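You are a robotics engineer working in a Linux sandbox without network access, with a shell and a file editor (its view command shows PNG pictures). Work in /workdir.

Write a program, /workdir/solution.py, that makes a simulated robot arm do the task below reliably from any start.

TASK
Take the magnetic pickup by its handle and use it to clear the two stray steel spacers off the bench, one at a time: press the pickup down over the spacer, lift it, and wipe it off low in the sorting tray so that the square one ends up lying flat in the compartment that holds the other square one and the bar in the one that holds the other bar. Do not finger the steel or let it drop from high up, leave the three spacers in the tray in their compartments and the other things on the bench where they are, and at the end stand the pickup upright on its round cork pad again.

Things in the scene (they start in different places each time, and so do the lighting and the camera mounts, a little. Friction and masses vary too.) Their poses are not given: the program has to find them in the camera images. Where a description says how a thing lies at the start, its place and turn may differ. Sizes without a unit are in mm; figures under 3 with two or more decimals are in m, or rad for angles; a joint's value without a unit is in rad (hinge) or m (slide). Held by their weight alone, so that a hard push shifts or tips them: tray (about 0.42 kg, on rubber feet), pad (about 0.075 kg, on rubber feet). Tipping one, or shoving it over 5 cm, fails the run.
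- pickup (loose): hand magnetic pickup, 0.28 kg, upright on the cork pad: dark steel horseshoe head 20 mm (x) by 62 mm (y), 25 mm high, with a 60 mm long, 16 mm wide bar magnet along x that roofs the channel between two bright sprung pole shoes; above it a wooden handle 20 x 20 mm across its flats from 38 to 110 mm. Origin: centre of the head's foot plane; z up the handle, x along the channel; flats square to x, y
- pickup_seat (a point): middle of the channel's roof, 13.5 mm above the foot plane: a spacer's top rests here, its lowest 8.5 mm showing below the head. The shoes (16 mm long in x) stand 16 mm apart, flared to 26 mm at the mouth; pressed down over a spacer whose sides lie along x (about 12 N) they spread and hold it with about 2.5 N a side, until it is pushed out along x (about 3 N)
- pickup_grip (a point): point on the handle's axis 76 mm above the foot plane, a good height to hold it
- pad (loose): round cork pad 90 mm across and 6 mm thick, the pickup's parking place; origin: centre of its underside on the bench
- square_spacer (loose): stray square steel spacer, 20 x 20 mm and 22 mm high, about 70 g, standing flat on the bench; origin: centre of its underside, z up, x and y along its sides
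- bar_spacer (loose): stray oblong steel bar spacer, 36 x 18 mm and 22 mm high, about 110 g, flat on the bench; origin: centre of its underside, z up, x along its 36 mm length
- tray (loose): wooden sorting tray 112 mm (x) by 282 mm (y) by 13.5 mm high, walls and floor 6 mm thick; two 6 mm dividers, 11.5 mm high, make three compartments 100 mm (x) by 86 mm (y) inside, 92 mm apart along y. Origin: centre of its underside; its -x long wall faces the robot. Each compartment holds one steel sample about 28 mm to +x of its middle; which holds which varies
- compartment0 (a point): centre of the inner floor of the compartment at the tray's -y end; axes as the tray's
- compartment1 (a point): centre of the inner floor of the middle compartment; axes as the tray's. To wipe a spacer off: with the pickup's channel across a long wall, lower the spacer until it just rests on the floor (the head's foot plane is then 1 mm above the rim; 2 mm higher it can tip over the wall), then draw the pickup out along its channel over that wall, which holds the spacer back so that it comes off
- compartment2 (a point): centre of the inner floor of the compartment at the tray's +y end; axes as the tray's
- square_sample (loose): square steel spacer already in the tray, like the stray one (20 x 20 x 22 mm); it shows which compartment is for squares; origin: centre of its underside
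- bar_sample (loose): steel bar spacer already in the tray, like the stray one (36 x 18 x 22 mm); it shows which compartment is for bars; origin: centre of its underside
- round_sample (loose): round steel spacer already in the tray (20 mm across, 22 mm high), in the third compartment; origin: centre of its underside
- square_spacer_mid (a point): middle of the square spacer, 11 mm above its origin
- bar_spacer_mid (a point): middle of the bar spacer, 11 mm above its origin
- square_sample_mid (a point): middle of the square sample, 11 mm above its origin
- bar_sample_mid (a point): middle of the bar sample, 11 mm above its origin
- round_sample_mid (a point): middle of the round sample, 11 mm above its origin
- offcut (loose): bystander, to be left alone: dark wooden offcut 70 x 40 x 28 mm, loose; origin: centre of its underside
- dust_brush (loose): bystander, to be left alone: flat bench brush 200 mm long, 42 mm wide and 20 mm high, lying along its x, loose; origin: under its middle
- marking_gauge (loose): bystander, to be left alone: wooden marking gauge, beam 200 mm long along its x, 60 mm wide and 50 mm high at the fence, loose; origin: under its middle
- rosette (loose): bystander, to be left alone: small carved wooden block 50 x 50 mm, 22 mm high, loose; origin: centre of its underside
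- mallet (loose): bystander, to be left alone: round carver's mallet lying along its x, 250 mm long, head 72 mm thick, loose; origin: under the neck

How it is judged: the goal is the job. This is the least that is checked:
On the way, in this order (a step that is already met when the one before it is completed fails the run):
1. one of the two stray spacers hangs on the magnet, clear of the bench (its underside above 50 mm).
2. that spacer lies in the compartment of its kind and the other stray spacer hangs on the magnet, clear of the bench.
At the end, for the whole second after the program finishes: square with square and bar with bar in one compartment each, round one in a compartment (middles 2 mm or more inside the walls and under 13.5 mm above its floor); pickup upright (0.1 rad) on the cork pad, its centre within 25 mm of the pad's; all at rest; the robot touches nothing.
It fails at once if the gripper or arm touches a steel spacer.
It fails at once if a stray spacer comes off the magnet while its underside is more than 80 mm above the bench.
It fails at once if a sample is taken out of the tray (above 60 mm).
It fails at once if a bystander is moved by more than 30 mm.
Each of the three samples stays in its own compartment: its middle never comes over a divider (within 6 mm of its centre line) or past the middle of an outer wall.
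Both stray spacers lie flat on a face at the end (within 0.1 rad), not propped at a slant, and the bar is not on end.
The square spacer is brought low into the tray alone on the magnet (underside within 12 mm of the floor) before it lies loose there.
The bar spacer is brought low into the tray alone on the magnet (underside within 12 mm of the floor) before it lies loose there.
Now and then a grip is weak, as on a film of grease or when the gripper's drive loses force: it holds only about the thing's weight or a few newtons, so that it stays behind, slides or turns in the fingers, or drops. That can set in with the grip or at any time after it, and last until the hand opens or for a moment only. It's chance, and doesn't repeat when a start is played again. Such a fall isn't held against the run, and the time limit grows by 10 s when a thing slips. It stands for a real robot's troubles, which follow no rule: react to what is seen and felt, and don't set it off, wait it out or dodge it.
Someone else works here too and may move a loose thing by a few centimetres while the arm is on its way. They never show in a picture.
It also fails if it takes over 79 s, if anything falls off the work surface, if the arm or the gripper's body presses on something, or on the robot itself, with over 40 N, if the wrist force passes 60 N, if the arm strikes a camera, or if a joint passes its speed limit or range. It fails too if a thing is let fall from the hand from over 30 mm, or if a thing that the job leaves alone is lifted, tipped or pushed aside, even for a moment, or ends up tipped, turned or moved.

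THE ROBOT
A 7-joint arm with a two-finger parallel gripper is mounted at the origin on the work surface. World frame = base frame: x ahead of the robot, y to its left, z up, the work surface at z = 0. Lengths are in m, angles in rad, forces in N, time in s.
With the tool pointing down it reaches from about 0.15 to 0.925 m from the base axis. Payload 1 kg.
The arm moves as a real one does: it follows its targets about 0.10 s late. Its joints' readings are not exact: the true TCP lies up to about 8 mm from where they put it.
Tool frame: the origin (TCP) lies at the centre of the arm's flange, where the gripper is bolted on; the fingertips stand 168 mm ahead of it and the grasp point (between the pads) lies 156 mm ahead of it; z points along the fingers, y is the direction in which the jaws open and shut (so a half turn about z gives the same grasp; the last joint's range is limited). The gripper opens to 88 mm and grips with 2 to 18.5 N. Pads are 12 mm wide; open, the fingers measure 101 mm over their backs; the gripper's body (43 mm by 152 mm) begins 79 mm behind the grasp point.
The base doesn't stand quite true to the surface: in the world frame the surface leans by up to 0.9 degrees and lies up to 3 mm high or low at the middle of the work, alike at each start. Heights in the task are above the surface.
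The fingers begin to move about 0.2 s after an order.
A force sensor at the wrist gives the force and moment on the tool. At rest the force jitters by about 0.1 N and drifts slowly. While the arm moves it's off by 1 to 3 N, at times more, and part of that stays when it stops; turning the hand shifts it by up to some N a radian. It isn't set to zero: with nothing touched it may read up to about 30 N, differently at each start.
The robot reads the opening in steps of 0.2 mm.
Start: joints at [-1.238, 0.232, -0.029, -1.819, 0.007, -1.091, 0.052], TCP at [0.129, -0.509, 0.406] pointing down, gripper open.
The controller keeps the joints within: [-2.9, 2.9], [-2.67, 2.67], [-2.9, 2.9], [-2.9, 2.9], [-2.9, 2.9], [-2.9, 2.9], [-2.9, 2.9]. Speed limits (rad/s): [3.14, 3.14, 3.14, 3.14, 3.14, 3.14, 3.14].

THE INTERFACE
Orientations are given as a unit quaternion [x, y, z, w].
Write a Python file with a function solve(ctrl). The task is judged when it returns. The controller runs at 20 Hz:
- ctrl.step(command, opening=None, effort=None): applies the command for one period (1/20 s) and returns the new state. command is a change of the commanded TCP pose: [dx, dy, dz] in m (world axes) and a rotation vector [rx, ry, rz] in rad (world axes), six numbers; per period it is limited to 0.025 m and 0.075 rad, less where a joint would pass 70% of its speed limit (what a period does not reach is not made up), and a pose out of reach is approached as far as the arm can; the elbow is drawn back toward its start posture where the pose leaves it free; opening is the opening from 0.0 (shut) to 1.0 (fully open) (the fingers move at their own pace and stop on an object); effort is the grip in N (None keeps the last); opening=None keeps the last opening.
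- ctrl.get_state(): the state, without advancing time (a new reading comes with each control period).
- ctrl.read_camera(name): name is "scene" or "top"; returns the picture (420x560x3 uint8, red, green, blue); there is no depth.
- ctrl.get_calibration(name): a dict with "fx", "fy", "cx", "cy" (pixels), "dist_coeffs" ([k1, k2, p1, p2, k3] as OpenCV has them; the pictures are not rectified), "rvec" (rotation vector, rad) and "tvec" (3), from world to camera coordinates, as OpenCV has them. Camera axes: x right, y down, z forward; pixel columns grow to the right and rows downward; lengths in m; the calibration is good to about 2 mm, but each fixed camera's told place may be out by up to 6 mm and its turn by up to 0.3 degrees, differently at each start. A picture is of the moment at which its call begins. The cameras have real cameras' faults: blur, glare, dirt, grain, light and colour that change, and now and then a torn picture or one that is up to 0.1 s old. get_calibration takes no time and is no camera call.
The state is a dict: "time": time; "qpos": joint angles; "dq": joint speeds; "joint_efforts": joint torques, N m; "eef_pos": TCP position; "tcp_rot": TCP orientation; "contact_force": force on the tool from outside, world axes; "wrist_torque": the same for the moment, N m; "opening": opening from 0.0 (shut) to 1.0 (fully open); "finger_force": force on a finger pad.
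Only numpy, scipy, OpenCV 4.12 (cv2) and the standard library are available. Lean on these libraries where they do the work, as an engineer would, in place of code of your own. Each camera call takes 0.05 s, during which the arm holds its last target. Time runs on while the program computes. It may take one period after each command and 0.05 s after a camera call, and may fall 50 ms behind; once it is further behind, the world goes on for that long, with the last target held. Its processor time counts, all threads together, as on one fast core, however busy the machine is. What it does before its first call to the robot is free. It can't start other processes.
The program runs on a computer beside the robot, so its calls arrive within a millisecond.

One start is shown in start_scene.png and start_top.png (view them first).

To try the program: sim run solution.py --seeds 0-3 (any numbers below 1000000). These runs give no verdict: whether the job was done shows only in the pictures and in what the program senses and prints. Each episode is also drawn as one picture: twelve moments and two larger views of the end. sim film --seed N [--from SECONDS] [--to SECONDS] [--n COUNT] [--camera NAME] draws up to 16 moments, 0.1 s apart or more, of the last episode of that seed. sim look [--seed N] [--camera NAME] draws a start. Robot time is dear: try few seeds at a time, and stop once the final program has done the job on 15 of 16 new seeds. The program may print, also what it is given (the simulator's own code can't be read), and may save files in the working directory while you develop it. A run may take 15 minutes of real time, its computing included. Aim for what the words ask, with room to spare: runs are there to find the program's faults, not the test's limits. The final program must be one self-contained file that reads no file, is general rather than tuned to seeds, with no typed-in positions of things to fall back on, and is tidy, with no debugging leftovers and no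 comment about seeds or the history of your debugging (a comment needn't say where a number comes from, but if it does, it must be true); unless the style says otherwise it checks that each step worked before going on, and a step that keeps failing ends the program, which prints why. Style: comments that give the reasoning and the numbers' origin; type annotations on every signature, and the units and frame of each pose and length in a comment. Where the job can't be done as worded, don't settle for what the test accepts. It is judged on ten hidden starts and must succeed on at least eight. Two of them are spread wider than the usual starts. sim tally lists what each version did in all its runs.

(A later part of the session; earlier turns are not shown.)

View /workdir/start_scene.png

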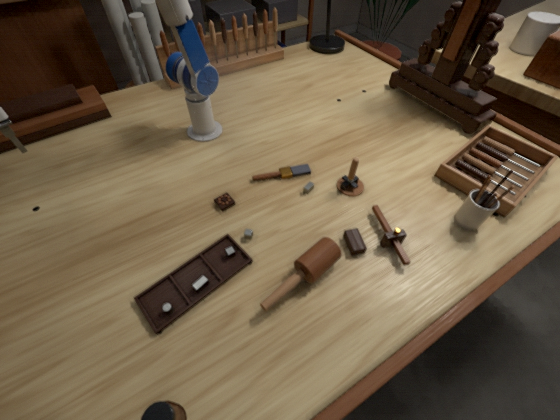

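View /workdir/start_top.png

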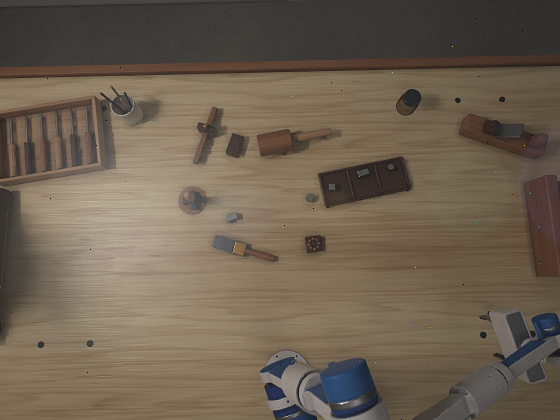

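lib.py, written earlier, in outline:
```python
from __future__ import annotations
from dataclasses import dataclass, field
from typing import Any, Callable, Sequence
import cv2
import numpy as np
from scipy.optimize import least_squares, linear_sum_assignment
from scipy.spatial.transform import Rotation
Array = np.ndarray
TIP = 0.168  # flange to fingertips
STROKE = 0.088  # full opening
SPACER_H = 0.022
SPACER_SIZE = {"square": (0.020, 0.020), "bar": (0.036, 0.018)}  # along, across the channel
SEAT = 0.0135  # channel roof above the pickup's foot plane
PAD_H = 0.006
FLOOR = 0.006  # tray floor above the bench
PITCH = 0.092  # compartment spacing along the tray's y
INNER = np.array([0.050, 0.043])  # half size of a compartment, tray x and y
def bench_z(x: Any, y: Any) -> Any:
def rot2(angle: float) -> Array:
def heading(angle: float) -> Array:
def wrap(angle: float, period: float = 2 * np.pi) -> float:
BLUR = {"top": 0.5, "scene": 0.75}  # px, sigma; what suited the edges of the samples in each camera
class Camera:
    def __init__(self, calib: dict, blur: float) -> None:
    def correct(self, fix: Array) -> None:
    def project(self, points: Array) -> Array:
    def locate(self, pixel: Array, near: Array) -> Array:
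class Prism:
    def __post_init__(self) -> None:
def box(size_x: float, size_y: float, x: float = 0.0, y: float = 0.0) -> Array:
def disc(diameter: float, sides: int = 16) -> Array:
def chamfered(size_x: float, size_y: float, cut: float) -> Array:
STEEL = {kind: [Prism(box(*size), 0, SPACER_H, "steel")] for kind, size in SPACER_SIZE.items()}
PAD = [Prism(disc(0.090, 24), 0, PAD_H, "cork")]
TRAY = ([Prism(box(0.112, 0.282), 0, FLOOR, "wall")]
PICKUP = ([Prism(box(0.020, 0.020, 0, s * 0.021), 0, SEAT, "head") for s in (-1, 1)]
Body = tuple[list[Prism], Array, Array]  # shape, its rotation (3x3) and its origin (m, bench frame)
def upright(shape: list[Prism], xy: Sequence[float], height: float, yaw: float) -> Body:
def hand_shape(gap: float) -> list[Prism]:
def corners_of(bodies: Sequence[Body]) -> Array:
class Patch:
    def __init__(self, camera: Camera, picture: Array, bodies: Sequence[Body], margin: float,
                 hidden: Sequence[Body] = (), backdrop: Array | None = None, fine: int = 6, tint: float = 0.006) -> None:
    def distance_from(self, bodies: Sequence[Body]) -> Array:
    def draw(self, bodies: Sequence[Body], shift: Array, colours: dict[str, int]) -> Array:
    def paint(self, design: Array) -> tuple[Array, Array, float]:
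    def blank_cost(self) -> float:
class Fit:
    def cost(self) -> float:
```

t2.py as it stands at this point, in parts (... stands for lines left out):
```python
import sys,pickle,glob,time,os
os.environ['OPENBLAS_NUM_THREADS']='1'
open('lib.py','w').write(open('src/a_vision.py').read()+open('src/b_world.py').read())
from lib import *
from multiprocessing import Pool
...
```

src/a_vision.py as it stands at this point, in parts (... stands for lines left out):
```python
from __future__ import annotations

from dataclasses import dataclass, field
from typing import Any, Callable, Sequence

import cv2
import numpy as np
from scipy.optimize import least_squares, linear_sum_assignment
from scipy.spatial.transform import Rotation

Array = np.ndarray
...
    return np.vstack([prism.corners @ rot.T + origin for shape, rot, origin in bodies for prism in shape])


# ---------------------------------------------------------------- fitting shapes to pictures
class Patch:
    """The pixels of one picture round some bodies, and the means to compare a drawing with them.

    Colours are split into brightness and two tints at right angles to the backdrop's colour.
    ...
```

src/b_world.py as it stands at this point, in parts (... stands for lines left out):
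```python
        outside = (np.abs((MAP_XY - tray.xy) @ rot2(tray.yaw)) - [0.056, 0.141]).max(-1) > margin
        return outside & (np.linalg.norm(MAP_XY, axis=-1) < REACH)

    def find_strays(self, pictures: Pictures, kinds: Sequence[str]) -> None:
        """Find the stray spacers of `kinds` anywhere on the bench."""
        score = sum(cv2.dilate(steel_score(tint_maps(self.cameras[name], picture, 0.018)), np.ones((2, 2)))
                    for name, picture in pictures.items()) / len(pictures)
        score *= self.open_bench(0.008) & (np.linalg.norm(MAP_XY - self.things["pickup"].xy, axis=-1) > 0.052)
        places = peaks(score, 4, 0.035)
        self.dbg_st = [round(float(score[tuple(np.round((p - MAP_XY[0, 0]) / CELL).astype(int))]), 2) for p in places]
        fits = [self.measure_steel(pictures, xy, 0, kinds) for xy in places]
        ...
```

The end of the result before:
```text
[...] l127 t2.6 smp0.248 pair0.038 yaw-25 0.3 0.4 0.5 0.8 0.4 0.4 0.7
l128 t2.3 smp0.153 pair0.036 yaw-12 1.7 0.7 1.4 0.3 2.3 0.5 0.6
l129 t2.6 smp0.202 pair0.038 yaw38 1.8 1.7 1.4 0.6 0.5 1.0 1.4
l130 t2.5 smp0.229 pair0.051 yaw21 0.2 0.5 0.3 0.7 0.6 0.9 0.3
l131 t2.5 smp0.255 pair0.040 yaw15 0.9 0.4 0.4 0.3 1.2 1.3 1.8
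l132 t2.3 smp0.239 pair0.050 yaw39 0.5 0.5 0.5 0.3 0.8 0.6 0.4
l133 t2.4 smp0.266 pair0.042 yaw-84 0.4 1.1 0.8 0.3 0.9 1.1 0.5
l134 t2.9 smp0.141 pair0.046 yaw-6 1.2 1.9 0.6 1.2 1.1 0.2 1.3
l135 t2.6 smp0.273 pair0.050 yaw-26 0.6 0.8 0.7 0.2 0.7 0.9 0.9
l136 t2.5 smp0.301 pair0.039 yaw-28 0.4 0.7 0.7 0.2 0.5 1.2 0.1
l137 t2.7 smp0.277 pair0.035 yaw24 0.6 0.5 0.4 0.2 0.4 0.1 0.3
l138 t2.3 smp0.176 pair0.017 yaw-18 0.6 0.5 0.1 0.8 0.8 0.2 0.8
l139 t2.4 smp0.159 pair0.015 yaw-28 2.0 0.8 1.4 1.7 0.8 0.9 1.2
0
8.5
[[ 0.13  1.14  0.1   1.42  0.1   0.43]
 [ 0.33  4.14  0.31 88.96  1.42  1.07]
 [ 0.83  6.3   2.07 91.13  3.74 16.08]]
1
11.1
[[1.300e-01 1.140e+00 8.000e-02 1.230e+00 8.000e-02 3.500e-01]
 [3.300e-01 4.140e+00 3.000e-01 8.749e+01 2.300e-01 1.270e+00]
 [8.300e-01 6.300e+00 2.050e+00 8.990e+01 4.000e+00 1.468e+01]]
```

```bash
cd /workdir; cat > t11.py <<'E'
import pickle,glob
from lib import *
D=pickle.load(open('exp/W.pkl','rb'));o=[]
for W,P in D:
    t=W.things['pickup'];b=lambda p:[upright(PAD,t.xy+p[1:],0,0),upright(PICKUP,t.xy,PAD_H,p[0])]
    r=fit(list(W.patches(P,b(np.zeros(3)),4,fine=4).values()),b,[t.yaw,0,0],[.06,.0015,.0015],rounds=8);o.append(r.params[1:]*1e3)
print(np.round(o,1).tolist())
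E
python3 t11.py
cat > src/c_arm.py <<'E'


# ---------------------------------------------------------------- the arm
PERIOD = 0.05  # s
GRIP = 18.5  # N, the most there is: the press needs about 12 N of friction along the handle
# The bench's normal as the arm reads it (world), from touching it with each open fingertip.
NORMAL = np.array([-0.008, 0.003, 1.0]) / np.linalg.norm([-0.008, 0.003, 1.0])


class Setback(Exception):
    """A step did not work; the message says why."""


class Slip(Setback):
    """The pickup has moved in the fingers, or left them."""


class Arm:
    """Moves the hand, held square to the bench.

    A pose is [x, y, height, yaw]: the point between the fingertips (m, bench frame) and the
    direction in which the jaws travel (rad, world).
    """

    def __init__(self, ctrl: Any) -> None:
        self.ctrl = ctrl
        self.state = ctrl.get_state()
        self.watch: Callable[[], None] | None = None  # called after every period
        self.resync()

    def resync(self) -> None:
        """Take the arm's reading as its commanded pose."""
        self.tcp = np.array(self.state["eef_pos"], float)  # m, world
        self.rot = Rotation.from_quat(self.state["tcp_rot"])
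        self.goal = self.pose

    @property
    def pose(self) -> Array:
        """The pose that the arm reads, its yaw unwrapped so that it follows the last joint."""
        rot = Rotation.from_quat(self.state["tcp_rot"]).as_matrix()
        x, y, z = self.state["eef_pos"] + TIP * rot[:, 2]
        slack = self.slack_yaw(np.array([x, y])) - self.state["qpos"][6]
        return np.array([x, y, z - bench_z(x, y), slack + wrap(np.arctan2(rot[1, 1], rot[0, 1]) - slack)])

    @property
    def force(self) -> Array:
        """Force on the tool (N, world axes), with the sensor's offset still in it."""
        return np.array(self.state["contact_force"], float)

    @property
    def gap(self) -> float:
        """Distance between the pads (m)."""
        return self.state["opening"] * STROKE

    @staticmethod
    def slack_yaw(xy: Array) -> float:
        """The yaw (rad) at which the last joint is at zero with the hand over `xy` (m)."""
        return float(np.arctan2(xy[1], xy[0]) - np.pi / 2)

    def yaw_for(self, xy: Array, yaw: float) -> float:
        """`yaw` (rad) or its half turn: the one nearest the present yaw that the last joint can do over `xy` (m)."""
        slack = self.slack_yaw(xy)
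        options = [slack + wrap(yaw - slack, np.pi) + k * np.pi for k in (-1, 0, 1)]
        # 0.5 rad short of the joint's limit, for the small turns and shifts that follow.
        return min((a for a in options if abs(a - slack) < 2.4), key=lambda a: abs(a - self.goal[3]))

    def step(self, pose: Array, gap: float | None = None) -> None:
        """Command `pose`, and the pads `gap` (m) apart, for one period."""
        x, y, height, yaw = pose
        jaws = np.r_[heading(yaw), 0]
        jaws -= NORMAL * (jaws @ NORMAL)
        jaws /= np.linalg.norm(jaws)
        rot = Rotation.from_matrix(np.c_[np.cross(jaws, -NORMAL), jaws, -NORMAL])
        tcp = np.array([x, y, height + bench_z(x, y)]) + TIP * NORMAL
        self.state = self.ctrl.step(np.r_[tcp - self.tcp, (rot * self.rot.inv()).as_rotvec()],
                                    opening=None if gap is None else gap / STROKE, effort=GRIP)
        self.tcp, self.rot, self.goal = tcp, rot, np.array(pose, float)
        if self.watch:
            self.watch()

    def hold(self, periods: int, gap: float | None = None) -> Array:
        """Stay put for `periods`; returns the mean force (N, world axes) of the last three."""
        forces = []
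        for _ in range(periods):
            self.step(self.goal, gap)
            forces.append(self.force)
        return np.mean(forces[-3:], 0)

    def path(self, xy: Array | None, height: float | None, yaw: float | None, speed: float) -> list[Array]:
        """Poses, one a period, on a straight smooth way to the given parts of a pose, at most at `speed` (m/s)."""
        start, end = self.goal, self.goal.copy()
        for part, value in ((np.s_[:2], xy), (2, height), (3, yaw)):
            if value is not None:
                end[part] = value
        change = end - start
        wrist = change[3] - (self.slack_yaw(end) - self.slack_yaw(start))
        # The controller clips the hand at 1.5 rad/s and a joint at 2.2 rad/s; a smoothstep peaks at 1.5
        # times its mean speed, and at 6 * way / time^2 of acceleration, kept to 1.5 m/s^2.
        way = np.linalg.norm(change[:3])
        duration = max(1.5 * max(way / speed, abs(change[3]) / 1.4, abs(wrist) / 1.7), np.sqrt(4 * way), 0.1)
        u = np.linspace(0, 1, int(np.ceil(duration / PERIOD)) + 1)[1:]
        return [start + change * share for share in u * u * (3 - 2 * u)]

    def move(self, xy: Array | None = None, height: float | None = None, yaw: float | None = None,
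             speed: float = 0.4, gap: float | None = None) -> None:
        """Go to `xy` and `height` (m, bench frame) and `yaw` (rad); what is not given stays."""
        for pose in self.path(xy, height, yaw, speed):
            self.step(pose, gap)

    def lower(self, lowest: float, limit: float, speed: float = 0.010) -> tuple[float, float]:
        """Feel down at `speed` (m/s) until pushed back with `limit` (N) or at height `lowest` (m).

        Returns the height reached (m) and the push there (N).
        """
        zero = self.hold(4)[2]
        self.droop = self.pose[2] - self.goal[2]
        push = 0.0
        while push < limit and self.pose[2] > lowest and self.goal[2] > lowest - 0.012:
            # The arm is up to 15 N/mm stiff and 0.1 s late, so it slows as the push builds up.
            self.step(self.goal - [0, 0, speed * PERIOD * np.clip(1.3 - push / limit, 0.4, 1), 0])
            push = self.force[2] - zero
        return float(self.pose[2]), float(push)

    def ease(self, lift: float) -> None:
        """After `lower`, stop pushing: hover `lift` (m) above the height of contact."""
        self.step(np.r_[self.goal[:2], self.pose[2] - self.droop + lift, self.goal[3]])
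        self.hold(2)

    def pictures(self, names: Sequence[str], count: int = 4) -> Pictures:
        """One clean picture per camera: the mean of `count`, less each pixel's extremes (torn or stale frames)."""
        stacks: dict[str, list[Array]] = {name: [] for name in names}
        for _ in range(count):
            for name in names:
                stacks[name].append(self.ctrl.read_camera(name))
        self.state = self.ctrl.get_state()
        clean = {}
        for name, frames in stacks.items():
            levels = np.array([frame[::4, ::4].mean() for frame in frames], np.float32)
            stack = np.array(frames, np.float32) * (levels.mean() / levels)[:, None, None, None]
            clean[name] = (stack.sum(0) - stack.max(0) - stack.min(0)) / (count - 2)
        return clean


def arm_bodies(pose: Array, gap: float) -> list[Body]:
    """The hand at `pose` with its pads `gap` (m) apart, then a generous hull of wrist and forearm."""
    xy, height = pose[:2], pose[2]
    reach = float(np.linalg.norm(xy))
    links = [Prism(disc(0.06, 8), TIP, 0.23, "arm"), Prism(disc(0.15, 8), 0.23, 0.34, "arm"),
             Prism(box(reach / 2, 0.12, -reach / 4), 0.27, 0.50, "arm"),
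             Prism(box(reach / 2, 0.20, -reach * 3 / 4), 0.25, 0.60, "arm")]
    return [upright(hand_shape(gap), xy, height, pose[3]), upright(links, xy, height, np.arctan2(xy[1], xy[0]))]
E
cat > src/d_job.py <<'E'


# ---------------------------------------------------------------- the job
HANG = 0.046  # m from the pickup's foot up to the fingertips: low on the handle, for a short lever when wiping
SEATED = SPACER_H - SEAT  # m, foot plane above a seated spacer's underside
CARRY = 0.069  # m, foot plane above the bench: a spacer's underside is then at 60 mm, inside the 50 to 80 asked
OVER_MALLET = 0.092  # m, foot plane above the bench when the way leads over the 72 mm mallet
OPEN = 0.064  # m between the pads round the 20 mm handle
MOVED = 0.006  # m; a thing that shows farther than this from where it was has been moved
TRIES = 4


def outline_points(size: Sequence[float], xy: Array, yaw: float) -> Array:
    """Points (m) on the outline of a rectangle of `size` (m) at `xy`, turned by `yaw` (rad)."""
    corners = box(*size)
    share = np.linspace(0, 1, 8, endpoint=False)[:, None, None]
    return (corners + share * (np.roll(corners, 1, 0) - corners)).reshape(-1, 2) @ rot2(yaw).T + xy


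def clearance(points: Array, xy: Array, yaw: float, stroke: float = 0.0) -> Array:
    """Distance (m, negative inside) of `points` from the ground that the pickup's cross covers
    when it stands at `xy` with its channel at `yaw` (rad) and is then drawn `stroke` (m) along it."""
    local = np.abs((points - xy) @ rot2(yaw) - [stroke / 2, 0])
    gaps = [local - [half_x + stroke / 2, half_y] for half_x, half_y in ((0.010, 0.031), (0.030, 0.008))]
    return np.min([np.linalg.norm(np.maximum(g, 0), axis=-1) + np.minimum(g.max(-1), 0) for g in gaps], 0)


@dataclass
class Lane:
    """Where a spacer is put down and wiped off."""

    start: Array  # m, bench frame: where the spacer is lowered
    yaw: float  # rad, world: the direction in which the pickup is drawn
    stroke: float  # m
    rest: Array  # m, bench frame: where the spacer ends up
    room: float  # m, to the nearest spacer in the tray


class Job:
    """The steps of the task. Each checks its own outcome and raises `Setback` if it did not work."""

    def __init__(self, ctrl: Any) -> None:
        self.arm = Arm(ctrl)
        self.world = World({name: Camera(ctrl.get_calibration(name), blur) for name, blur in BLUR.items()})
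        self.things = self.world.things
        self.strays = ["square", "bar"]  # not yet in the tray
        self.holding = False
        self.loaded: str | None = None  # the kind of spacer on the magnet

    def say(self, text: str) -> None:
        print(f"{self.arm.state['time']:5.1f} s  {text}")

    # ------------------------------------------------------------ looking
    def survey(self) -> None:
        """Find everything while the arm is still out of the way."""
        pictures = self.arm.pictures(list(BLUR), 6)
        self.world.find_tray(pictures)
        self.world.find_pickup(pictures)
        self.world.find_strays(pictures, self.strays)
        self.world.map_clutter(pictures)
        self.backdrop = pictures["scene"]
        self.pad = self.things["pickup"]
        for k, t in self.things.items():
            self.say(f"DBG {k} {t.xy.round(4)} {np.degrees(t.yaw):.0f} merit {t.merit:.2f}")

    def robot_bodies(self, pose: Array) -> list[Body]:
        """What the robot at `pose`, with what it holds, puts before the cameras."""
        bodies = arm_bodies(pose, self.arm.gap)
        if self.holding:
            bodies.append(upright(PICKUP, pose[:2], pose[2] - HANG, pose[3]))
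        if self.loaded:
            bodies.append(upright(STEEL[self.loaded], pose[:2], pose[2] - HANG - SEATED, pose[3]))
        return bodies

    def sight_hand(self) -> Pictures:
        """Settle, take a scene picture and correct the cameras by where the hand shows in it."""
        self.arm.hold(3)
        pictures = self.arm.pictures(["scene"])
        pose = self.arm.pose
        hand, links = arm_bodies(pose, self.arm.gap)
        world = self.world
        wrist = [(links[0][:1], *links[1:])]
        held = self.robot_bodies(pose)[2:]
        patches = world.patches(pictures, [hand], 6.0, hidden=wrist + held, backdrop=self.backdrop, fine=4)
        result = fit(list(patches.values()), lambda _: [hand], rounds=9)
        mark = world.sighted(patches, result, pose[:2], pose[2] + 0.08, pose[3])
        self.say(f"DBG hand shift {result.shifts.round(2)} merit {mark.merit:.2f} {pose.round(3)}")
        if self.holding:
            head = [(PICKUP[:-1], *held[0][1:])] + held[1:]
            patches = world.patches(pictures, head, 5.0, backdrop=self.backdrop)
            result = fit(list(patches.values()), lambda _: held, shifts=result.shifts, rounds=9)
            mark = world.sighted(patches, result, pose[:2], pose[2] - HANG + 0.018, pose[3])
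            self.say(f"DBG head shift {result.shifts.round(2)} merit {mark.merit:.2f}")
        world.marks.append(mark)
        world.adjust()
        return pictures

    def behind(self, xy: Array, distance: float) -> Array:
        """The place `distance` (m) behind `xy` (m, bench frame) as the scene camera sees it."""
        away = xy - self.world.cameras["scene"].eye[:2]
        return xy + distance * away / np.linalg.norm(away)

    def look_from_aside(self, xy: Array, radius: float, then: Array) -> Pictures:
        """Pictures from both cameras with the robot clear of all within `radius` of `xy`, taken from
        the place that adds least to the way to `then` (m, bench frame)."""
        here = self.arm.goal
        places = [here[:2]] + [xy + (radius + d) * heading(a) for d in (0.09, 0.13, 0.18, 0.25)
                               for a in np.arange(12) * np.pi / 6]
        places = [p for p in places if 0.3 < np.linalg.norm(p) < 0.72 and p[0] > 0.2 and abs(p[1]) < 0.5]
        places.sort(key=lambda p: 1.2 * np.linalg.norm(p - here[:2]) + np.linalg.norm(p - then))
        rim = np.c_[np.vstack([disc(2 * radius, 12), disc(radius, 4)]) + xy, np.full(16, 0.02)]
        height = HANG + CARRY if self.holding else here[2]

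        def clear(place: Array) -> bool:
            bodies = self.robot_bodies(np.r_[place, height, here[3]])
            return not any(covers(camera, bodies, rim) for camera in self.world.cameras.values())

        place = next((p for p in places if clear(p)), places[-1])
        self.travel(place, here[3])
        self.arm.hold(3)
        return self.arm.pictures(list(BLUR))

    # ------------------------------------------------------------ moving about
    def travel(self, xy: Array, yaw: float, gap: float | None = None) -> None:
        """Rise clear of everything and go over `xy` (m, bench frame), the jaws along `yaw` (rad)."""
        arm = self.arm
        if self.holding:
            way = np.linspace(arm.goal[:2], xy, 30)
            tall = len(self.world.tall) and cdist(way, self.world.tall).min() < 0.035  # the pickup's radius
            height = HANG + (OVER_MALLET if tall else CARRY)
        else:
            height = 0.140  # m; the handle's top on the pad is at 116 mm
        if arm.goal[2] < height - 0.001:
            arm.move(height=height, speed=0.2)
        arm.move(xy, height, arm.yaw_for(xy, yaw), gap=gap)

    # ------------------------------------------------------------ taking the pickup
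    def take_pickup(self) -> None:
        arm, pickup = self.arm, self.things["pickup"]
        self.travel(pickup.xy, pickup.yaw, OPEN)
        pictures = self.sight_hand()
        now = self.world.measure_pickup(pictures, pickup.xy, [pickup.yaw], self.robot_bodies(arm.pose))
        self.say(f"DBG pickup now {(now.xy - pickup.xy).round(4)} merit {now.merit:.2f} dyaw {now.yaw - pickup.yaw:.2f}")
        if np.linalg.norm(now.xy - pickup.xy) > MOVED:
            self.world.find_pickup(self.look_from_aside(pickup.xy, 0.09, pickup.xy))
            self.pad = self.things["pickup"]
            raise Setback("the pickup has been moved")
        arm.move(pickup.xy)
        arm.move(height=PAD_H + HANG, speed=0.15)
        arm.hold(2)
        for gap in np.arange(0.034, 0.014, -0.002):
            arm.hold(1, gap)
        arm.hold(8, 0.0)
        self.say(f"DBG grip {arm.gap:.4f} {arm.state['finger_force']}")
        if not 0.017 < arm.gap < 0.023:
            arm.hold(10, OPEN)
            raise Setback(f"the jaws closed to {arm.gap * 1e3:.0f} mm, not on the handle's flats")
        self.holding = True

    # ------------------------------------------------------------ pressing it over a spacer
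    def press_yaw(self, kind: str) -> tuple[float, float]:
        """The channel's direction (rad) for pressing on the stray of `kind`, and the room (m) that leaves."""
        stray = self.things[kind]
        others = [outline_points(SPACER_SIZE[k], self.things[k].xy, self.things[k].yaw) for k in self.strays if k != kind]
        points = np.vstack([self.world.clutter] + others)
        view = self.behind(stray.xy, 1.0) - stray.xy

        def room(yaw: float) -> float:
            return min(0.012, float(np.partition(clearance(points, stray.xy, yaw), 2)[2]))

        # With room to spare, lay the channel along the scene camera's view: that camera measures
        # best across its view, and across the channel is where the mouth leaves only 3 mm.
        options = [stray.yaw, stray.yaw + np.pi / 2] if kind == "square" else [stray.yaw]
        yaw = max(options, key=lambda a: room(a) + 0.003 * abs(heading(a) @ view))
        return yaw, room(yaw)

    def pick(self) -> None:
        arm = self.arm
        kind = max(self.strays, key=lambda k: self.press_yaw(k)[1])
        stray = self.things[kind]
        yaw, room = self.press_yaw(kind)
        self.travel(self.behind(stray.xy, 0.04), yaw)
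        pictures = self.sight_hand()
        now = self.world.measure_steel(pictures, stray.xy, 0, [kind], self.robot_bodies(arm.pose), stray.yaw)[kind]
        self.say(f"DBG {kind} now {(now.xy - stray.xy).round(4)} merit {now.merit:.2f} dyaw {now.yaw - stray.yaw:.2f} room {room:.3f}")
        if np.linalg.norm(now.xy - stray.xy) > MOVED or now.merit < 0.35:
            self.world.find_strays(self.look_from_aside(stray.xy, 0.07, stray.xy), [kind], stray.xy)
            if np.linalg.norm(self.things[kind].xy - stray.xy) > MOVED:
                raise Setback(f"the {kind} spacer has been moved")
            stray = self.things[kind]
            self.travel(stray.xy, yaw)
        arm.move(stray.xy)
        arm.move(height=HANG + SPACER_H + 0.004, speed=0.15)
        height, push = arm.lower(HANG + SEATED - 0.003, 20.0, 0.012)
        self.say(f"DBG press {height - HANG:.4f} {push:.1f}")
        if abs(height - HANG - SEATED) > 0.0025:
            arm.move(height=HANG + CARRY, speed=0.15)
            self.world.find_strays(self.look_from_aside(stray.xy, 0.07, stray.xy), [kind], stray.xy)
            raise Setback(f"the press on the {kind} spacer ended {1e3 * (height - HANG - SEATED):.0f} mm off the seat")
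        self.loaded = kind
        del self.things[kind]

    # ------------------------------------------------------------ wiping it off in the tray
    def plan_lane(self, kind: str) -> Lane:
        """The wall and the place along it that keep the pickup farthest from the spacers in the tray."""
        tray = self.things["tray"]
        length, width = SPACER_SIZE[kind]
        index = np.clip(np.round(((self.things[kind + " sample"].xy - tray.xy) @ rot2(tray.yaw))[1] / PITCH), -1, 1)
        middle = tray.xy + rot2(tray.yaw) @ [0, index * PITCH]
        steel = np.vstack([outline_points(SPACER_SIZE.get(name.split()[0], (0.018, 0.018)), thing.xy, thing.yaw)
                           for name, thing in self.things.items() if name.endswith(("sample", "sorted"))])
        clutter = self.world.clutter
        clutter = np.vstack([clutter[np.linalg.norm(clutter - middle, axis=1) < 0.12], [[0, 0]]]
                            + [outline_points(SPACER_SIZE[k], self.things[k].xy, self.things[k].yaw)
                               for k in self.strays if k != kind])
        lead = 0.007  # m between spacer and wall on lowering: 3 mm of error each in the tray and on the magnet
        stroke = lead + length / 2 + 0.008 + 0.009  # until the shoes' ends are 9 mm past the spacer
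        best, best_score = None, -np.inf
        # The long walls are the way to do it; an end wall is as high, a divider 2 mm lower.
        for quarter, penalty in ((2, 0.0), (0, 0.001), (1, 0.003 if index == 1 else 0.007), (3, 0.003 if index == -1 else 0.007)):
            yaw = tray.yaw + quarter * np.pi / 2
            ahead, aside = INNER[quarter % 2], INNER[1 - quarter % 2] - width / 2 - 0.006
            for side in np.linspace(-aside, aside, 19):
                rest = middle + rot2(yaw) @ [ahead - length / 2, side]
                start = rest - lead * heading(yaw)
                beside = np.abs((steel - start) @ rot2(yaw)) - [length / 2, width / 2]
                room = min(clearance(steel, start, yaw, stroke).min(), beside.max(1).min())
                outer = clearance(clutter, start, yaw, stroke)
                score = min(room, np.sort(outer)[:3].max() + 0.003, 0.010) - penalty - 0.03 * abs(side)
                if score > best_score:
                    best, best_score = Lane(start, yaw, stroke, rest, float(room)), score
        return best

    def wipe(self) -> None:
        arm, kind = self.arm, self.loaded
        tray, lane = self.things["tray"], self.plan_lane(kind)
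        # Hover at the wall that faces the robot: from there the hand hides little of the tray, and
        # the dark head shows against the light bench.
        along = ((lane.start - tray.xy) @ rot2(tray.yaw))[1]
        self.travel(tray.xy + rot2(tray.yaw) @ [-0.075, along], lane.yaw)
        pictures = self.sight_hand()
        now = self.world.measure_tray(pictures, tray.xy, tray.yaw, self.robot_bodies(arm.pose) + self.world.tray_contents())
        self.say(f"DBG tray now {(now.xy - tray.xy).round(4)} merit {now.merit:.2f} dyaw {now.yaw - tray.yaw:.3f}")
        if np.linalg.norm(now.xy - tray.xy) > MOVED:
            self.world.find_tray(self.look_from_aside(tray.xy, 0.17, tray.xy))
            raise Setback("the tray has been moved")
        lane = self.plan_lane(kind)
        self.say(f"DBG {lane}")
        arm.move(lane.start, yaw=arm.yaw_for(lane.start, lane.yaw))
        down = HANG + SEATED + FLOOR
        arm.move(height=down + 0.011, speed=0.15)
        height, push = arm.lower(down - 0.004, 2.0)
        self.say(f"DBG floor {height - down:.4f} {push:.1f}")
        if abs(height - down) > 0.003:
            raise Setback(f"the {kind} spacer met the tray {1e3 * (height - down):.0f} mm off its floor")
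        arm.ease(0.0003)
        arm.move(lane.start + lane.stroke * heading(lane.yaw), speed=0.035)
        arm.hold(2)
        self.loaded = None
        self.strays.remove(kind)
        then = self.things[self.strays[0]].xy if self.strays else self.pad.xy
        pictures = self.look_from_aside(lane.rest, 0.025, then)
        left = self.world.measure_steel(pictures, lane.rest, FLOOR, [kind], yaw=lane.yaw)[kind]
        self.say(f"DBG left {(left.xy - lane.rest).round(4)} merit {left.merit:.2f} dyaw {left.yaw - lane.yaw:.3f}")
        self.things[kind + " sorted"] = left

    # ------------------------------------------------------------ putting it back
    def park(self) -> None:
        arm = self.arm
        self.travel(self.behind(self.pad.xy, 0.06), arm.goal[3])
        self.sight_hand()
        arm.move(self.pad.xy)
        arm.move(height=HANG + PAD_H + 0.004, speed=0.15)
        height, push = arm.lower(HANG + PAD_H - 0.004, 2.0)
        self.say(f"DBG pad {height - HANG - PAD_H:.4f} {push:.1f}")
        arm.ease(0.0)
        self.holding = False
        arm.hold(10, OPEN)
        arm.move(height=0.14, speed=0.2)
        self.parked = True

    def run(self) -> None:
        self.survey()
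        self.parked = False
        failures: Counter[str] = Counter()
        while not self.parked:
            step = (self.take_pickup if not self.holding else self.wipe if self.loaded
                    else self.pick if self.strays else self.park)
            try:
                step()
                failures[step.__name__] = 0
                self.say(f"{step.__name__}: done")
            except Setback as setback:
                failures[step.__name__] += 1
                self.say(f"{step.__name__}: {setback}")
                if failures[step.__name__] >= TRIES:
                    self.say(f"giving up: {step.__name__} failed {TRIES} times")
                    return


def solve(ctrl: Any) -> None:
    """Sort the two stray spacers into the tray with the magnetic pickup, and put it back."""
    Job(ctrl).run()
E
python3 - <<'E'
s=open('src/a_vision.py').read()
s=s.replace("from dataclasses","from collections import Counter\nfrom dataclasses").replace("from scipy.spatial.transform","from scipy.spatial.distance import cdist\nfrom scipy.spatial.transform")
s=s.replace('''

# ---------------------------------------------------------------- fitting''','''

def covers(camera: Camera, bodies: Sequence[Body], points: Array) -> bool:
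    """Whether in `camera`'s picture any of `points` (m, bench frame) falls on one of `bodies`."""
    pixels = camera.project(points)
    hulls = [cv2.convexHull(camera.project(prism.corners @ rot.T + origin).astype(np.float32))
             for shape, rot, origin in bodies for prism in shape]
    return any(cv2.pointPolygonTest(hull, tuple(pixel), False) >= 0 for hull in hulls for pixel in pixels)


# ---------------------------------------------------------------- fitting''')
open('src/a_vision.py','w').write(s)
s=open('src/b_world.py').read()
s=s.replace("def find_strays(self, pictures: Pictures, kinds: Sequence[str]) -> None:","def find_strays(self, pictures: Pictures, kinds: Sequence[str], near: Array | None = None) -> None:")
s=s.replace("        places = peaks(score, 4, 0.035)","        if near is not None:\n            score *= np.linalg.norm(MAP_XY - near, axis=-1) < 0.075\n        places = peaks(score, 4, 0.035)")
s+='''
    def map_clutter(self, pictures: Pictures) -> None:
        """List the bench cells (m, bench frame) that bystanders take up, and those of the bulky, tall ones."""
        def oddness(height: float) -> list[Array]:
            tints = [tint_maps(self.cameras[name], picture, height) for name, picture in pictures.items()]
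            # In units of what grain and soft shadows reach in darkness, redness and blueness.
            return [np.minimum(np.hypot(np.hypot(np.maximum(t[0], 0) / 0.55, t[1] / 0.13), t[2] / 0.16), 2) for t in tints]

        unknown = self.open_bench(0.006) & (np.linalg.norm(MAP_XY - self.things["pickup"].xy, axis=-1) > 0.052)
        for kind, size in SPACER_SIZE.items():
            stray = self.things[kind]
            unknown &= (np.abs((MAP_XY - stray.xy) @ rot2(stray.yaw)) - np.array(size) / 2).max(-1) > 0.012
        low = cv2.GaussianBlur(np.sqrt(np.prod(oddness(0.015), 0)), (0, 0), 1) > 0.9
        self.clutter = np.vstack([MAP_XY[low & unknown], np.zeros((3, 2))])  # the base keeps it from being empty
        high = (cv2.GaussianBlur(np.mean(oddness(0.045), 0), (0, 0), 1) > 0.7) & unknown
        wide = cv2.getStructuringElement(cv2.MORPH_ELLIPSE, (23, 23))  # 57 mm: only the mallet's head holds it
        self.tall = MAP_XY[cv2.morphologyEx(high.astype(np.uint8), cv2.MORPH_OPEN, wide) > 0][::3]
'''
open('src/b_world.py','w').write(s)
E
cat > src/z_dev.py <<'E'


# ======== development harness (not in solution.py)
import pickle as _pk, os as _os
_solve = solve
class _Log:
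    def __init__(s, c): s.c = c; s.log = []; s.pics = []
    def __getattr__(s, n): return getattr(s.c, n)
    def step(s, cmd, opening=None, effort=None):
        st = s.c.step(cmd, opening=opening, effort=s.fault(effort)); s.log.append((st, opening)); return st
    def fault(s, e): return e
def solve(ctrl):
    L = _Log(ctrl); orig = Arm.pictures
    def pictures(self, names, count=4):
        p = orig(self, names, count); L.pics.append((self.state, {k: v.astype(np.uint8) for k, v in p.items()})); return p
    Arm.pictures = pictures
    cal = {n: ctrl.get_calibration(n) for n in BLUR}; tag = '%05d' % round(cal['top']['tvec'][2] * 1e5 % 1e5)
    print('tag', tag)
    try: _solve(L)
    finally:
        _pk.dump(dict(cal=cal, log=L.log, pics=L.pics[:45]), open(f'/workdir/exp/r{tag}.pkl', 'wb'))
E
cat > build.sh <<'E'
cat src/a_vision.py src/b_world.py src/c_arm.py src/d_job.py > lib.py; cat lib.py src/z_dev.py > dev.py
E
sed -i "/^open('lib.py'/d" t2.py; sh build.sh; sim run dev.py --seeds 1
```

```text
[[-2.8, 3.1], [0.1, 4.9], [2.1, -1.8], [-1.3, -6.6], [-2.4, 3.4], [-3.8, 2.7], [-4.4, 2.5], [0.9, 0.3], [0.3, -3.3], [-1.2, 1.3], [1.8, 4.6], [5.2, -4.6], [-3.5, -0.6], [-0.7, -6.4], [5.6, 0.7], [2.6, 4.0], [-0.1, -3.3], [7.1, -3.9], [-5.2, 0.0], [2.8, -0.1], [2.2, -0.1], [-1.4, 1.4], [0.8, -3.1], [1.9, -4.5], [-4.5, -0.8], [4.2, 4.2], [-4.4, -6.5], [0.9, 3.3], [-0.9, 0.7], [2.7, 5.0], [-0.8, 4.3], [2.2, 4.4], [-0.4, 0.4], [-4.1, 0.9], [-3.6, 6.1], [0.3, -5.7], [-5.3, 3.2], [2.5, 0.2], [2.1, 3.5], [-4.1, -2.4], [3.7, -4.6], [5.7, -1.4], [3.7, -1.8], [-4.6, -4.2]]
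seed 1: ran (44.82 s, 1.77 s of it while the program computed)
  peaks (forces smoothed over 0.04 s; joint_speed as a share of its limit): {'wrist_N': 20.08, 'joint_speed': 0.54}
  printed:
    tag 30484
      0.6 s  DBG tray [ 0.5522 -0.2692] -4 merit 0.85
      0.6 s  DBG bar sample [ 0.584  -0.1788] 78 merit 0.88
      0.6 s  DBG square sample [ 0.5542 -0.3697] 58 merit 0.90
      0.6 s  DBG round sample [ 0.5798 -0.2698] -0 merit 0.80
      0.6 s  DBG pickup [0.5271 0.4292] 4 merit 0.78
      0.6 s  DBG square [ 0.5847 -0.0356] 66 merit 0.79
      0.6 s  DBG bar [0.3989 0.1463] 104 merit 0.75
      6.1 s  DBG hand shift [[ 0.   -0.52]] merit 0.77 [ 0.527  0.428  0.141 -3.073]
      6.1 s  DBG pickup now [ 0.0005 -0.0004] merit 0.76 dyaw -0.00
      8.3 s  DBG grip 0.0199 18.396479187799173
      8.3 s  take_pickup: done
     10.9 s  DBG hand shift [[ 2.07 -0.67]] merit 0.87 [ 0.55  -0.015  0.116 -3.564]
     10.9 s  DBG head shift [[ 0.22 -0.15]] merit 0.74
     10.9 s  DBG square now [-0.0006  0.0003] merit 0.83 dyaw -0.01 room 0.012
     14.0 s  DBG press 0.0090 20.2
     14.0 s  pick: done
     16.1 s  DBG hand shift [[4.87 1.34]] merit 0.73 [ 0.472 -0.335  0.116 -3.215]
     16.1 s  DBG head shift [[1.82 1.14]] merit 0.68
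     16.1 s  DBG tray now [-0.0001  0.    ] merit 0.82 dyaw 0.000
     16.1 s  DBG Lane(start=array([ 0.51408768, -0.33764142]), yaw=3.068696050101096, stroke=0.034, rest=array([ 0.50710627, -0.33713159]), room=0.01102568048673074)
     18.5 s  DBG floor 0.0010 4.8
     22.3 s  DBG left [0.0023 0.0033] merit 0.67 dyaw 0.006
     22.3 s  wipe: done
     25.0 s  DBG hand shift [[ 0.99 -0.46]] merit 0.92 [ 0.367  0.17   0.139 -1.334]
     25.0 s  DBG head shift [[ 2.15 -0.2 ]] merit 0.80
     25.0 s  DBG bar now [-0.0017  0.0014] merit 0.83 dyaw 0.05 room 0.012
     28.8 s  DBG press 0.0067 20.6
     28.8 s  pick: done
     31.6 s  DBG hand shift [[3.25 0.47]] merit 0.86 [ 0.484 -0.171  0.139 -0.072]
     31.6 s  DBG head shift [[ 3.29 -1.49]] merit 0.37
     31.6 s  DBG tray now [-0.0003  0.0002] merit 0.81 dyaw 0.002
     31.6 s  DBG Lane(start=array([ 0.53392914, -0.17574865]), yaw=3.068696050101096, stroke=0.042, rest=array([ 0.52694773, -0.17523882]), room=0.010066653549392873)
     34.5 s  DBG floor -0.0011 3.7
     38.4 s  DBG left [0.0048 0.0019] merit 0.34 dyaw 0.064
     38.4 s  wipe: done
     40.6 s  DBG hand shift [[-0.52 -0.6 ]] merit 0.76 [ 0.495  0.479  0.116 -0.073]
     40.6 s  DBG head shift [[-2.49  0.16]] merit 0.57
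     42.2 s  DBG pad 0.0069 2.6
     43.5 s  park: done
seed 1 drawn, picture: /workdir/pics/film_8_1.png
1 run
```

View /workdir/pics/film_8_1.png

```bash
cd /workdir; cat > pl.py <<'E'
import pickle,sys
from lib import *
def load(tag):
    d=pickle.load(open(f'exp/r{tag}.pkl','rb'));R=[]
    for s,op in d['log']:
        A=Arm.__new__(Arm);A.state=s;p=A.pose
        R.append(np.r_[s['time'],p,s['contact_force'],s['wrist_torque'],s['opening']*88,s['finger_force']])
    return d,np.array(R)
def plot(R,t0=0,t1=1e9):
    R=R[(R[:,0]>=t0)&(R[:,0]<=t1)];t=R[:,0];W=1800;out=[]
    for name,Y in(('foot mm',np.minimum((R[:,3:4]-HANG)*1e3,100)),('xy',R[:,1:3]),('F',R[:,5:8]-R[0,5:8]),('T',R[:,8:11]-R[0,8:11]),('gap,ff',np.minimum(R[:,11:13],25))):
        H=330 if name=='F' else 180;I=np.full((H,W,3),255,np.uint8);lo,hi=Y.min(),Y.max()+1e-6;X=((t-t[0])/(t[-1]-t[0])*(W-1))
        for s in range(int(t[0])+1,int(t[-1])+1):
            x=int((s-t[0])/(t[-1]-t[0])*(W-1));I[:,x]=220;cv2.putText(I,str(s),(x,H-3),0,.35,(0,0,0))
        if name=='F':
            for f in range(-30,40,5):
                if lo<f<hi:I[int((hi-f)/(hi-lo)*(H-10)+5)]=200
        for k in range(Y.shape[1]):cv2.polylines(I,[np.c_[X,(hi-Y[:,k])/(hi-lo)*(H-10)+5].astype(np.int32)],False,[(0,0,255),(0,160,0),(255,0,0)][k],1,cv2.LINE_AA)
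        cv2.putText(I,f'{name} {lo:.2f}..{hi:.2f}',(3,14),0,.5,(0,0,0));I[-1]=0;out.append(I)
    cv2.imwrite('pics/pl.png',np.vstack(out))
def crops(d,ks=None):
    out=[]
    for s,P in d['pics'][1:]:
        A=Arm.__new__(Arm);A.state=s;p=A.pose;c=Camera(d['cal']['scene'],1);x,y=np.round(c.project(np.r_[p[:2],p[2]-.02])).astype(int)-50
        I=cv2.resize(P['scene'][max(y,0):y+100,max(x,0):x+100],(450,450),interpolation=cv2.INTER_CUBIC);cv2.putText(I,'%.1f'%s['time'],(3,18),0,.6,(255,255,255));out.append(I)
    out+=[out[0]*0]*3
    cv2.imwrite('pics/cr.png',np.vstack([np.hstack(out[i:i+4]) for i in range(0,len(out)-3,4)])[...,::-1])
if __name__=='__main__':
    d,R=load(sys.argv[1]);plot(R,*map(float,sys.argv[2:]));crops(d)
E
python3 pl.py 30484 6
```

View /workdir/pics/pl.png

View /workdir/pics/cr.png

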